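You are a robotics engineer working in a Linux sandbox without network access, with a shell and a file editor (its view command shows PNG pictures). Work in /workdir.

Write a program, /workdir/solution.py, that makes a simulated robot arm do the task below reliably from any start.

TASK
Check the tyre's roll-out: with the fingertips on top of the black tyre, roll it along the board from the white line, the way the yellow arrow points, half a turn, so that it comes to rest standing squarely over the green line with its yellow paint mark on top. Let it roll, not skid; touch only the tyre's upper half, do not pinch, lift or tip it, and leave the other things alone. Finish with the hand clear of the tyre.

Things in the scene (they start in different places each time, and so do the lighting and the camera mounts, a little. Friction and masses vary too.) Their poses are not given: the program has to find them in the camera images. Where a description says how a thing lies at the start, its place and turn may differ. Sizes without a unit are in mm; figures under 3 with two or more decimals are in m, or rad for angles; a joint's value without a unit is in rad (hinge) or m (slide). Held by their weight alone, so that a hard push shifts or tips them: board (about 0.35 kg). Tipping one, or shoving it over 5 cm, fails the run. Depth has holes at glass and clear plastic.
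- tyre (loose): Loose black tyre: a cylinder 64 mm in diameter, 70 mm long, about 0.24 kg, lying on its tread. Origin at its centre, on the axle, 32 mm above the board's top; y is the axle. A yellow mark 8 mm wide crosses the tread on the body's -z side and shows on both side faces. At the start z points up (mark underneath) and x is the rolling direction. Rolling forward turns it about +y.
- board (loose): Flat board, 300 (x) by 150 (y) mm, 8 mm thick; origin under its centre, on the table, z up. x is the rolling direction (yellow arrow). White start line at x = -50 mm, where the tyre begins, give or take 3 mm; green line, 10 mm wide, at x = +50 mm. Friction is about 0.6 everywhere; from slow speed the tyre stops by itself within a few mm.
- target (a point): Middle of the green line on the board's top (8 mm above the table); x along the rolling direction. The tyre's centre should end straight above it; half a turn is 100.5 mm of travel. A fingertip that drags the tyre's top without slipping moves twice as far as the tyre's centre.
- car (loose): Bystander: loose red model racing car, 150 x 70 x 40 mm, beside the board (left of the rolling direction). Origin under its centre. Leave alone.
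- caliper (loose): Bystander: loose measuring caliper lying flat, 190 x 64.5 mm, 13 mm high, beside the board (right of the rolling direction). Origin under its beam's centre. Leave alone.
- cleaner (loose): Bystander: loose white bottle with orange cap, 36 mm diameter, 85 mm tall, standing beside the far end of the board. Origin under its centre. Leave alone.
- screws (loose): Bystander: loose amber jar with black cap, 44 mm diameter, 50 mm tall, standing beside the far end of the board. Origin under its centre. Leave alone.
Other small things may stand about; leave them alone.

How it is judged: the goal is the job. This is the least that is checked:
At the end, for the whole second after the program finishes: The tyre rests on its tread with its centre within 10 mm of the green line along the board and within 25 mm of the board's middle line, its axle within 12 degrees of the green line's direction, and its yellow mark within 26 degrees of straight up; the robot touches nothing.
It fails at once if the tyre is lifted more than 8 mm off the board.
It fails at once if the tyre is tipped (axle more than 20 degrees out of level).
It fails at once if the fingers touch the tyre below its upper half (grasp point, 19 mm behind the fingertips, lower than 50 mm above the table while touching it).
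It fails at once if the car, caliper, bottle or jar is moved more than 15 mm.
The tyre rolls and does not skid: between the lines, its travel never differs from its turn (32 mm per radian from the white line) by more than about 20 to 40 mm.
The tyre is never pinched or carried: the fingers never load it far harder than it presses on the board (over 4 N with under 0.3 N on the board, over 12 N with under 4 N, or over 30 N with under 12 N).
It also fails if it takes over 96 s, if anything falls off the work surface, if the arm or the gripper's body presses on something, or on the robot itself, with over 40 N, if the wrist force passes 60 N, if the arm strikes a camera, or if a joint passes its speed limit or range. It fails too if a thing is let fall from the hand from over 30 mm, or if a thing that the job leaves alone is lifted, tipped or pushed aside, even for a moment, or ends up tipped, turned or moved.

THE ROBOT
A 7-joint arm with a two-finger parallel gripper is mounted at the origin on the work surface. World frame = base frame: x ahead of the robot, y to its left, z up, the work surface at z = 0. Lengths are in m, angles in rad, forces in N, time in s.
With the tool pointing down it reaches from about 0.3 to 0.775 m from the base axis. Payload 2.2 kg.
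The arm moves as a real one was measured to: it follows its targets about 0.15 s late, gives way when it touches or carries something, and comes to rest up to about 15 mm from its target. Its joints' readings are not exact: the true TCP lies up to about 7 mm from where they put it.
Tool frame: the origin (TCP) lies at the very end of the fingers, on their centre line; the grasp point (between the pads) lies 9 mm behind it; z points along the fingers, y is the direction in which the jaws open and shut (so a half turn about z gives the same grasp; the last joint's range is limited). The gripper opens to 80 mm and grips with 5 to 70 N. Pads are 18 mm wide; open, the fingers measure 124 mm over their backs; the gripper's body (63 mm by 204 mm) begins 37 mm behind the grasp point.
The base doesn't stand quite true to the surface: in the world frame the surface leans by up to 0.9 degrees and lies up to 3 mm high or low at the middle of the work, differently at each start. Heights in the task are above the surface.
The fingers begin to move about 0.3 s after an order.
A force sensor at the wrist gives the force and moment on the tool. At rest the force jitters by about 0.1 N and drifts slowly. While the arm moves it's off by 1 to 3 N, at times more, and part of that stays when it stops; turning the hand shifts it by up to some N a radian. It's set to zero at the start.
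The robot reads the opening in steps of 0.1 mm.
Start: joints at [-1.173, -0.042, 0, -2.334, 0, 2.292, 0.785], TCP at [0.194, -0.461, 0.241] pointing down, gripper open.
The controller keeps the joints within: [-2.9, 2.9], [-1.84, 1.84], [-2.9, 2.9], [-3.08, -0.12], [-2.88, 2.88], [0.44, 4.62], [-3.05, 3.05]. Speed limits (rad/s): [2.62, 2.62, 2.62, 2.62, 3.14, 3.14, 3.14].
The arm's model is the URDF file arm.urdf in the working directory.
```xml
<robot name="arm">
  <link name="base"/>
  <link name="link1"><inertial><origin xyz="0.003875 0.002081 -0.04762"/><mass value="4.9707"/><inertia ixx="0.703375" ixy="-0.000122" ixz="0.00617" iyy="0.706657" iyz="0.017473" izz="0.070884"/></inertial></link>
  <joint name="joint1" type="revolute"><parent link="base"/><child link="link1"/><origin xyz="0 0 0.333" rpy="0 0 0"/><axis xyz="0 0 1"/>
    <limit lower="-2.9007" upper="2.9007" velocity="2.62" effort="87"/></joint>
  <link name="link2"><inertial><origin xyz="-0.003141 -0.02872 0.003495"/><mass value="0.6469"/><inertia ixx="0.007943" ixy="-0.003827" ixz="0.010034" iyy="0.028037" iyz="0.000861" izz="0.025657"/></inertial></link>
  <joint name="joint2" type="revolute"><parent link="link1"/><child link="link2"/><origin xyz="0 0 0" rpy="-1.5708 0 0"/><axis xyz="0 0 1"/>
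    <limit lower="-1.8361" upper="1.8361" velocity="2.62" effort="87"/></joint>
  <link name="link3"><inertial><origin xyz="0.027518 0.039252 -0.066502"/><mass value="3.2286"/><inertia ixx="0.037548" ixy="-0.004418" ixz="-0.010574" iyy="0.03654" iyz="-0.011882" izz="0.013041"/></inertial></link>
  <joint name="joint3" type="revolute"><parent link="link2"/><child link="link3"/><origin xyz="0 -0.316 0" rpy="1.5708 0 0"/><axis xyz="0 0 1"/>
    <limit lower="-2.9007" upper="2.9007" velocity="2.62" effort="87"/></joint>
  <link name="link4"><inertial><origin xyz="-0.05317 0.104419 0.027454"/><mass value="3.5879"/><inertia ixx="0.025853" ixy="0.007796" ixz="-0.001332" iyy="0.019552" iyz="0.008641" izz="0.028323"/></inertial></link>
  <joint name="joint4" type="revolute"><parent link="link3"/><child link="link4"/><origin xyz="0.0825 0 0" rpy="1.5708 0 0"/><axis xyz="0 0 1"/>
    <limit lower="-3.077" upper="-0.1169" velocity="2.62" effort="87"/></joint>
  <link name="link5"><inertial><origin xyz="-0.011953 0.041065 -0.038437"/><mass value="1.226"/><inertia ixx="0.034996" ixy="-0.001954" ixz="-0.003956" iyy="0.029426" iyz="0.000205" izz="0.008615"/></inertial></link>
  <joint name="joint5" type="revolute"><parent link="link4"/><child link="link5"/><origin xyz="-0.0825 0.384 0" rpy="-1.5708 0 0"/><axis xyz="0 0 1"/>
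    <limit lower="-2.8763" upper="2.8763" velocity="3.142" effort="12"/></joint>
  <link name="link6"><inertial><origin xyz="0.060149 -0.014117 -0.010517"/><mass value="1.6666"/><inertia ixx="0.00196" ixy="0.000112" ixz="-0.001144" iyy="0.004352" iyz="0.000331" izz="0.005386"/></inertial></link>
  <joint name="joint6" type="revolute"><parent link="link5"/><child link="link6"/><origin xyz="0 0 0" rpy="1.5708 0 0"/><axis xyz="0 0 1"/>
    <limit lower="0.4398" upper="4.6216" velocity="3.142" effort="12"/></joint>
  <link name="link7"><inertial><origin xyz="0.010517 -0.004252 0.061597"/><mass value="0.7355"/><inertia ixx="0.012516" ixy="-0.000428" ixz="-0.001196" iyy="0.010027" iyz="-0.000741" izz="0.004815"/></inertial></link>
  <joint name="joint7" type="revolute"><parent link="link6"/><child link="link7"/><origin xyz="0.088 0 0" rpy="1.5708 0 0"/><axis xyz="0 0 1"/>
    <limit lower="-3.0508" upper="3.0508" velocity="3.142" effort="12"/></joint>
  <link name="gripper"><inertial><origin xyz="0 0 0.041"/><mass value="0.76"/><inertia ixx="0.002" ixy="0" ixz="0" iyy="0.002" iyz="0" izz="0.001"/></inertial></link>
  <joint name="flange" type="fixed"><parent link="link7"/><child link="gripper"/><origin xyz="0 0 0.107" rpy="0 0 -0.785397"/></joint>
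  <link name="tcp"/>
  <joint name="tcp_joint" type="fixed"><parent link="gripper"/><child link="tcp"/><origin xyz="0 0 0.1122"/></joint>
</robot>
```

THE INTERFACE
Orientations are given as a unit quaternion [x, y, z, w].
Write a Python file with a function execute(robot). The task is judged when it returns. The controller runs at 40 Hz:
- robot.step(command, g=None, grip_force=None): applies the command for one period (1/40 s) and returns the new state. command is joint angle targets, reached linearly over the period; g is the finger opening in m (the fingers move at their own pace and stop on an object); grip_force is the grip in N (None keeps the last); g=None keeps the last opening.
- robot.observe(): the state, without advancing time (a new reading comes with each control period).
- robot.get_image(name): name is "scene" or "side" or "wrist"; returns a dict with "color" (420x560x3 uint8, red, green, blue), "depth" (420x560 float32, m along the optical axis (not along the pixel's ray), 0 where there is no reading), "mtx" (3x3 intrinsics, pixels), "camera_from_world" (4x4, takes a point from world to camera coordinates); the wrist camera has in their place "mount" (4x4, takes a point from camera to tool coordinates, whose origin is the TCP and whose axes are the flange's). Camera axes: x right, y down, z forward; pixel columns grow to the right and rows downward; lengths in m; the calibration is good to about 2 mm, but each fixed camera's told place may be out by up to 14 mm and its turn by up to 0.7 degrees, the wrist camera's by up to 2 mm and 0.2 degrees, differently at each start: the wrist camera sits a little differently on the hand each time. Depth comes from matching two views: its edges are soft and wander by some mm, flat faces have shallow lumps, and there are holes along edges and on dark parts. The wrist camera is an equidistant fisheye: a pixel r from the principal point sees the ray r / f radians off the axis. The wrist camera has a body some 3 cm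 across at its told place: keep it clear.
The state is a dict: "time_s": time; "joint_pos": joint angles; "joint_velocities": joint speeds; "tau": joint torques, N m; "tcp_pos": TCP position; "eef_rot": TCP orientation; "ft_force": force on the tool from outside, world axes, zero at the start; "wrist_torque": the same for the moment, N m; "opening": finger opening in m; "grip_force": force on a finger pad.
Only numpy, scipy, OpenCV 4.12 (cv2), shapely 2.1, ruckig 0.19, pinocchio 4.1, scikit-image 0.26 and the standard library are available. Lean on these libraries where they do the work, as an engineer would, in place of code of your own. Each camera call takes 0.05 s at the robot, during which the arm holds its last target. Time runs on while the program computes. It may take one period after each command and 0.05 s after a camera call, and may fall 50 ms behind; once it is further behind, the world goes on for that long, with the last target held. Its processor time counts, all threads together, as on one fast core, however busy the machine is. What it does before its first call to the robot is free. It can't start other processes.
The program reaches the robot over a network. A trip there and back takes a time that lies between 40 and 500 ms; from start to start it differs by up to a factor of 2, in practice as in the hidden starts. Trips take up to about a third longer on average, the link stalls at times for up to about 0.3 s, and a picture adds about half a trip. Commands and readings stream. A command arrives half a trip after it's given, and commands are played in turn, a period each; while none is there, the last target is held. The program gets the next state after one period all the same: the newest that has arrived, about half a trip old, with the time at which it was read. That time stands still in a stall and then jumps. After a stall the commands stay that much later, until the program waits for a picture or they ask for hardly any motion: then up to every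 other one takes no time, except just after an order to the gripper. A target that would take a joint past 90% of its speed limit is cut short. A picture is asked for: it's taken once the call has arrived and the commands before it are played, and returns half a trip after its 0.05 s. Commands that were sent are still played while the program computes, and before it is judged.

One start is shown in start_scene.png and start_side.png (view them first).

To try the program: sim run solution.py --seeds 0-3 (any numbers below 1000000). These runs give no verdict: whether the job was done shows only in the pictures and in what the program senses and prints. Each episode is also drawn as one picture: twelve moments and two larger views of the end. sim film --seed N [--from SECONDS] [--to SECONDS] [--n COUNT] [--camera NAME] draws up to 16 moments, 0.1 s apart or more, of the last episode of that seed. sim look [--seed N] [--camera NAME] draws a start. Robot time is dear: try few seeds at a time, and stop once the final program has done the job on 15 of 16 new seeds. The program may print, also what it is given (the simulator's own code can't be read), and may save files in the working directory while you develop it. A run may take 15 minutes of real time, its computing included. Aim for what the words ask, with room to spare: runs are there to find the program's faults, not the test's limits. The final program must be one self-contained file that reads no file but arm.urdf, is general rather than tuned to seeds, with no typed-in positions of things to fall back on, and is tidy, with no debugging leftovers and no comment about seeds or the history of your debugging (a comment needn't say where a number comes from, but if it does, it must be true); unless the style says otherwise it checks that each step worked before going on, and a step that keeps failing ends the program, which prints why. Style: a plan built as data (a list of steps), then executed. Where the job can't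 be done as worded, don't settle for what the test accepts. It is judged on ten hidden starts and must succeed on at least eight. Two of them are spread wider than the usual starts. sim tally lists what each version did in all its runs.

View /workdir/start_scene.png

View /workdir/start_side.png

```bash
cd /workdir; ls -la; sim --help; sim run --help; sim look --help; sim film --help; nproc
```

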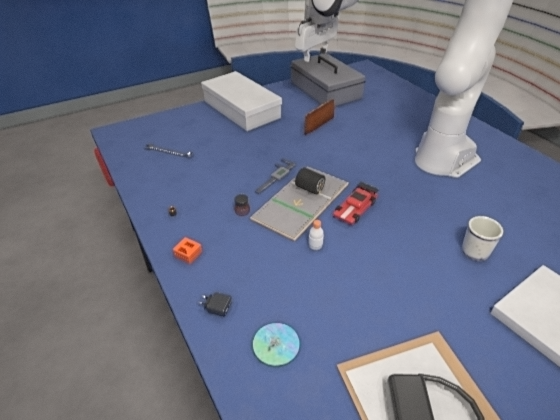

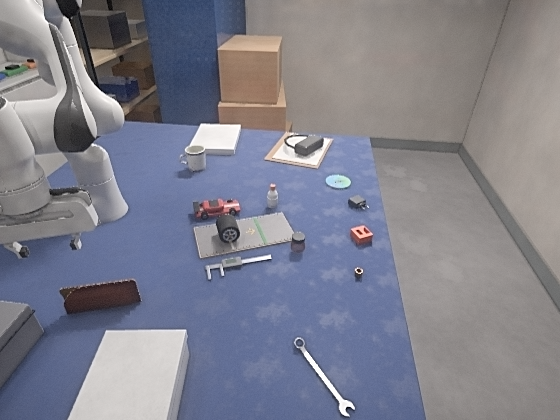

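```text
total 624
drwxr-xr-x  3 agent agent   4096 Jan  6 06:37 .
drwxr-xr-x 23 root  root    4096 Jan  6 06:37 ..
-rw-r--r--  1 agent agent   3568 Jan  1  1970 arm.urdf
drwxr-xr-x  2 agent agent   4096 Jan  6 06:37 pics
-rw-r--r--  1 agent agent 302398 Jan  1  1970 start_scene.png
-rw-r--r--  1 agent agent 316472 Jan  1  1970 start_side.png
usage: sim [-h] {run,look,film,tally} ...

positional arguments:
  {run,look,film,tally}

options:
  -h, --help            show this help message and exit
usage: sim run [-h] [--seeds SEEDS] [--film] program

positional arguments:
  program

options:
  -h, --help     show this help message and exit
  --seeds SEEDS
  --film
usage: sim look [-h] [--seed SEED] [--camera CAMERA]

options:
  -h, --help       show this help message and exit
  --seed SEED
  --camera CAMERA
usage: sim film [-h] [--seed SEED] [--from START] [--to STOP] [--n N]
                [--camera CAMERA]

options:
  -h, --help       show this help message and exit
  --seed SEED
  --from START
  --to STOP
  --n N
  --camera CAMERA
4
```

```bash
cd /workdir; for s in 1 2 3 4 5 6; do sim look --seed $s; done; sim look --seed 1 --camera wrist; ls pics; sim tally; python3 -c "import cv2,pinocchio,matplotlib;print('ok')"
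```

```text
picture: /workdir/pics/look_1.png
picture: /workdir/pics/look_2.png
picture: /workdir/pics/look_3.png
picture: /workdir/pics/look_4.png
picture: /workdir/pics/look_5.png
picture: /workdir/pics/look_6.png
picture: /workdir/pics/look_7.png
look_1.png
look_2.png
look_3.png
look_4.png
look_5.png
look_6.png
look_7.png
no runs yet
Traceback (most recent call last):
  File "<string>", line 1, in <module>
    import cv2,pinocchio,matplotlib;print('ok')
    ^^^^^^^^^^^^^^^^^^^^^^^^^^^^^^^
ModuleNotFoundError: No module named 'matplotlib'
```

```bash
cd /workdir; python3 -c "
import cv2,numpy as np
im=[cv2.imread(f'pics/look_{i}.png') for i in range(1,8)]
print([i.shape for i in im])
cv2.imwrite('/tmp/m.png',np.vstack([np.hstack(im[:3]),np.hstack(im[3:6])]))"
```

View /tmp/m.png

View /workdir/pics/look_7.png

```text
[(420, 560, 3), (420, 560, 3), (420, 560, 3), (420, 560, 3), (420, 560, 3), (420, 560, 3), (420, 560, 3)]
```

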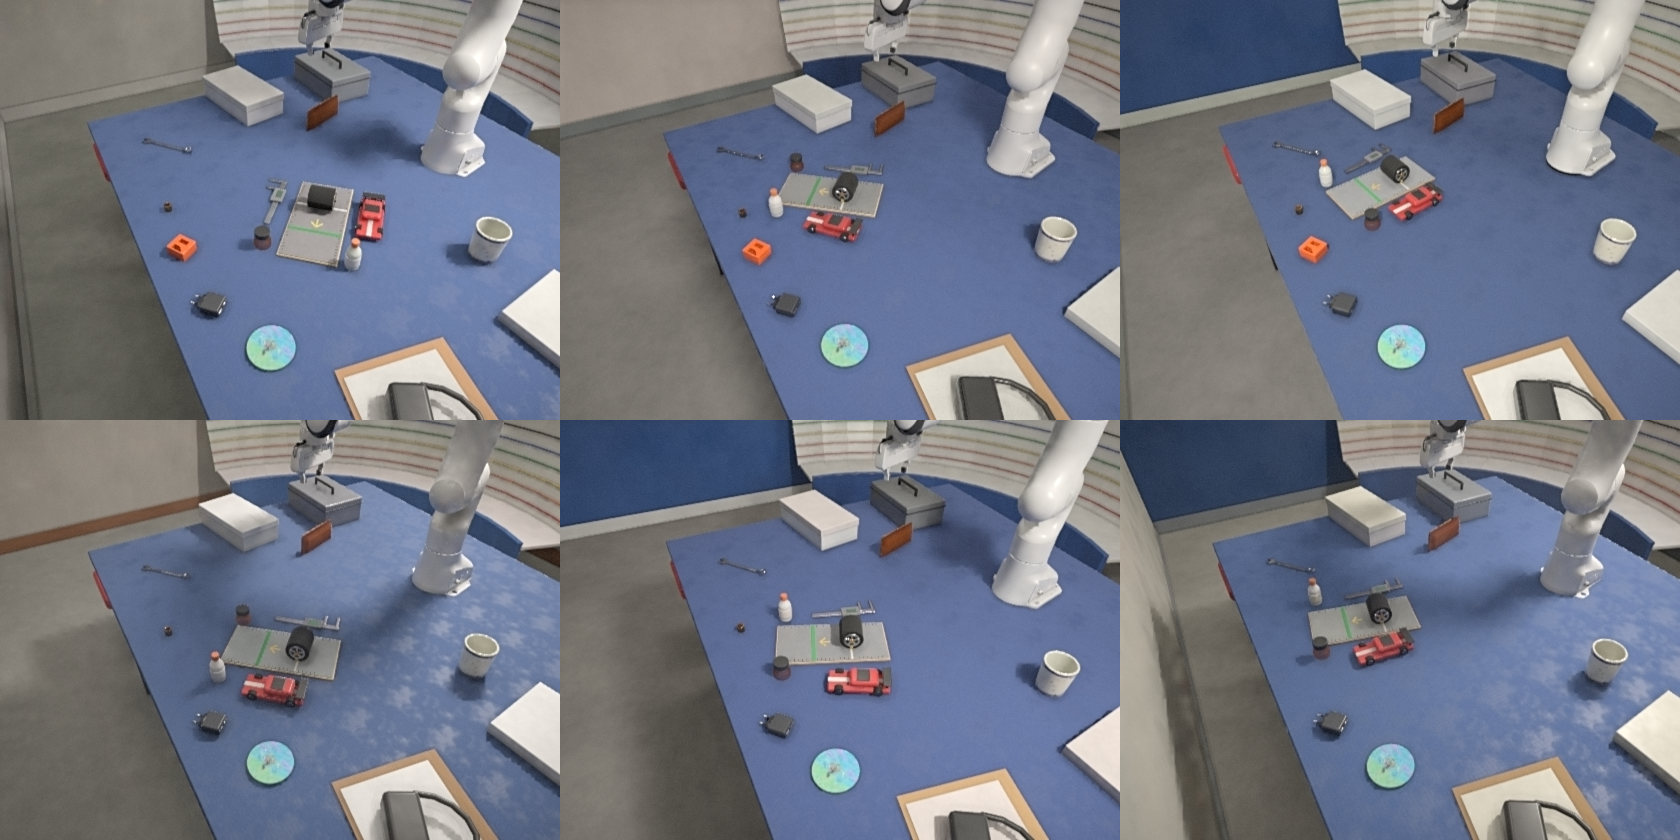

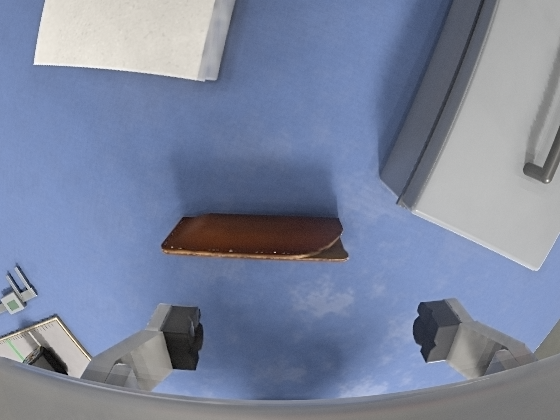

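```bash
mkdir -p /workdir/dev && cd /workdir && cat > dev/probe.py <<'EOF'
import numpy as np, pinocchio as pin, pickle, time, os
from scipy.spatial.transform import Rotation as Rot
model=pin.buildModelFromUrdf('arm.urdf'); data=model.createData(); F=model.getFrameId('tcp')
def fk(q):
    pin.framesForwardKinematics(model,data,q); return data.oMf[F].copy()
def ik(p,R,q):
    q=q.copy()
    for _ in range(20):
        T=fk(q); e=np.r_[p-T.translation,pin.log3(R@T.rotation.T)]
        if np.linalg.norm(e)<1e-6: break
        J=pin.computeFrameJacobian(model,data,q,F,pin.LOCAL_WORLD_ALIGNED)
        q+=J.T@np.linalg.solve(J@J.T+1e-5*np.eye(6),e)
    return q
def down(y): return Rot.from_euler('z',y).as_matrix()@np.diag([1,-1,-1.])
def execute(robot):
    out={'log':[],'im':[]}
    s=robot.observe(); q=np.array(s['joint_pos'])
    def shot(n):
        im=robot.get_image(n); out['im'].append((n,im,robot.observe()))
    shot('scene'); shot('side')
    def go(p,y,T,hold=50):
        nonlocal q
        q0=q.copy(); seed=q0.copy(); seed[0]=np.arctan2(p[1],p[0]); q1=ik(np.array(p),down(y),seed); n=int(T*40)
        for i in range(1,n+hold):
            u=min(i/n,1); u=u**3*(10-15*u+6*u*u); q=q0+(q1-q0)*u
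            s=robot.step(q,g=0.0); out['log'].append((q.copy(),s))
        print(p,np.round((np.array(s['tcp_pos'])-p)*1000,1),np.round(s['ft_force'],2),s['time_s'])
    go([0.45,0,0.27],0,3); shot('wrist')
    go([0.48,0,0.16],0,2); shot('wrist')
    go([0.50,0,0.16],0,1); shot('wrist')
    k=len([f for f in os.listdir('dev') if f.startswith('probe_')])
    pickle.dump(out,open(f'dev/probe_{k}.pkl','wb'))
EOF
sim run dev/probe.py --seeds 0-2; ls dev pics
```

```text
seed 0: ran (12.6 s)
  peaks (forces smoothed over 0.04 s; joint_speed as a share of its limit): {'wrist_N': 0.61, 'joint_speed': 0.28}
  printed:
    [0.45, 0, 0.27] [ 7.1 -0.4 -5.6] [-2.59 -0.69 -0.18] 4.775
    [0.48, 0, 0.16] [-4.5  0.1 -0.2] [-2.08 -0.99 -0.22] 8.3333
    [0.5, 0, 0.16] [-3.9  0.3 -0.3] [-2.66 -0.96  0.33] 10.8833
seed 1: ran (13.15 s)
  peaks (forces smoothed over 0.04 s; joint_speed as a share of its limit): {'wrist_N': 0.59, 'joint_speed': 0.28}
  printed:
    [0.45, 0, 0.27] [ 7.1 -0.4 -5.5] [ 0.39  1.75 -0.21] 4.9583
    [0.48, 0, 0.16] [-4.5  0.1 -0.2] [1.1  1.58 0.25] 8.625
    [0.5, 0, 0.16] [-3.8  0.3 -0.5] [1.02 1.82 0.21] 11.2917
seed 2: ran (13.02 s)
  peaks (forces smoothed over 0.04 s; joint_speed as a share of its limit): {'wrist_N': 0.57, 'joint_speed': 0.28}
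  printed:
    [0.45, 0, 0.27] [ 7.1 -0.4 -5.6] [0.23 0.41 0.41] 4.9083
    [0.48, 0, 0.16] [-4.5  0.1 -0.2] [-0.25  0.37 -0.04] 8.5333
    [0.5, 0, 0.16] [-3.8  0.3 -0.5] [-0.01  0.24 -0.17] 11.1917
seed 0 drawn, picture: /workdir/pics/film_3_0.png
seed 1 drawn, picture: /workdir/pics/film_3_1.png
seed 2 drawn, picture: /workdir/pics/film_3_2.png
3 run
dev:
probe.py
probe_0.pkl
probe_1.pkl
probe_2.pkl

pics:
film_3_0.png
film_3_1.png
film_3_2.png
look_1.png
look_2.png
look_3.png
look_4.png
look_5.png
look_6.png
look_7.png
```

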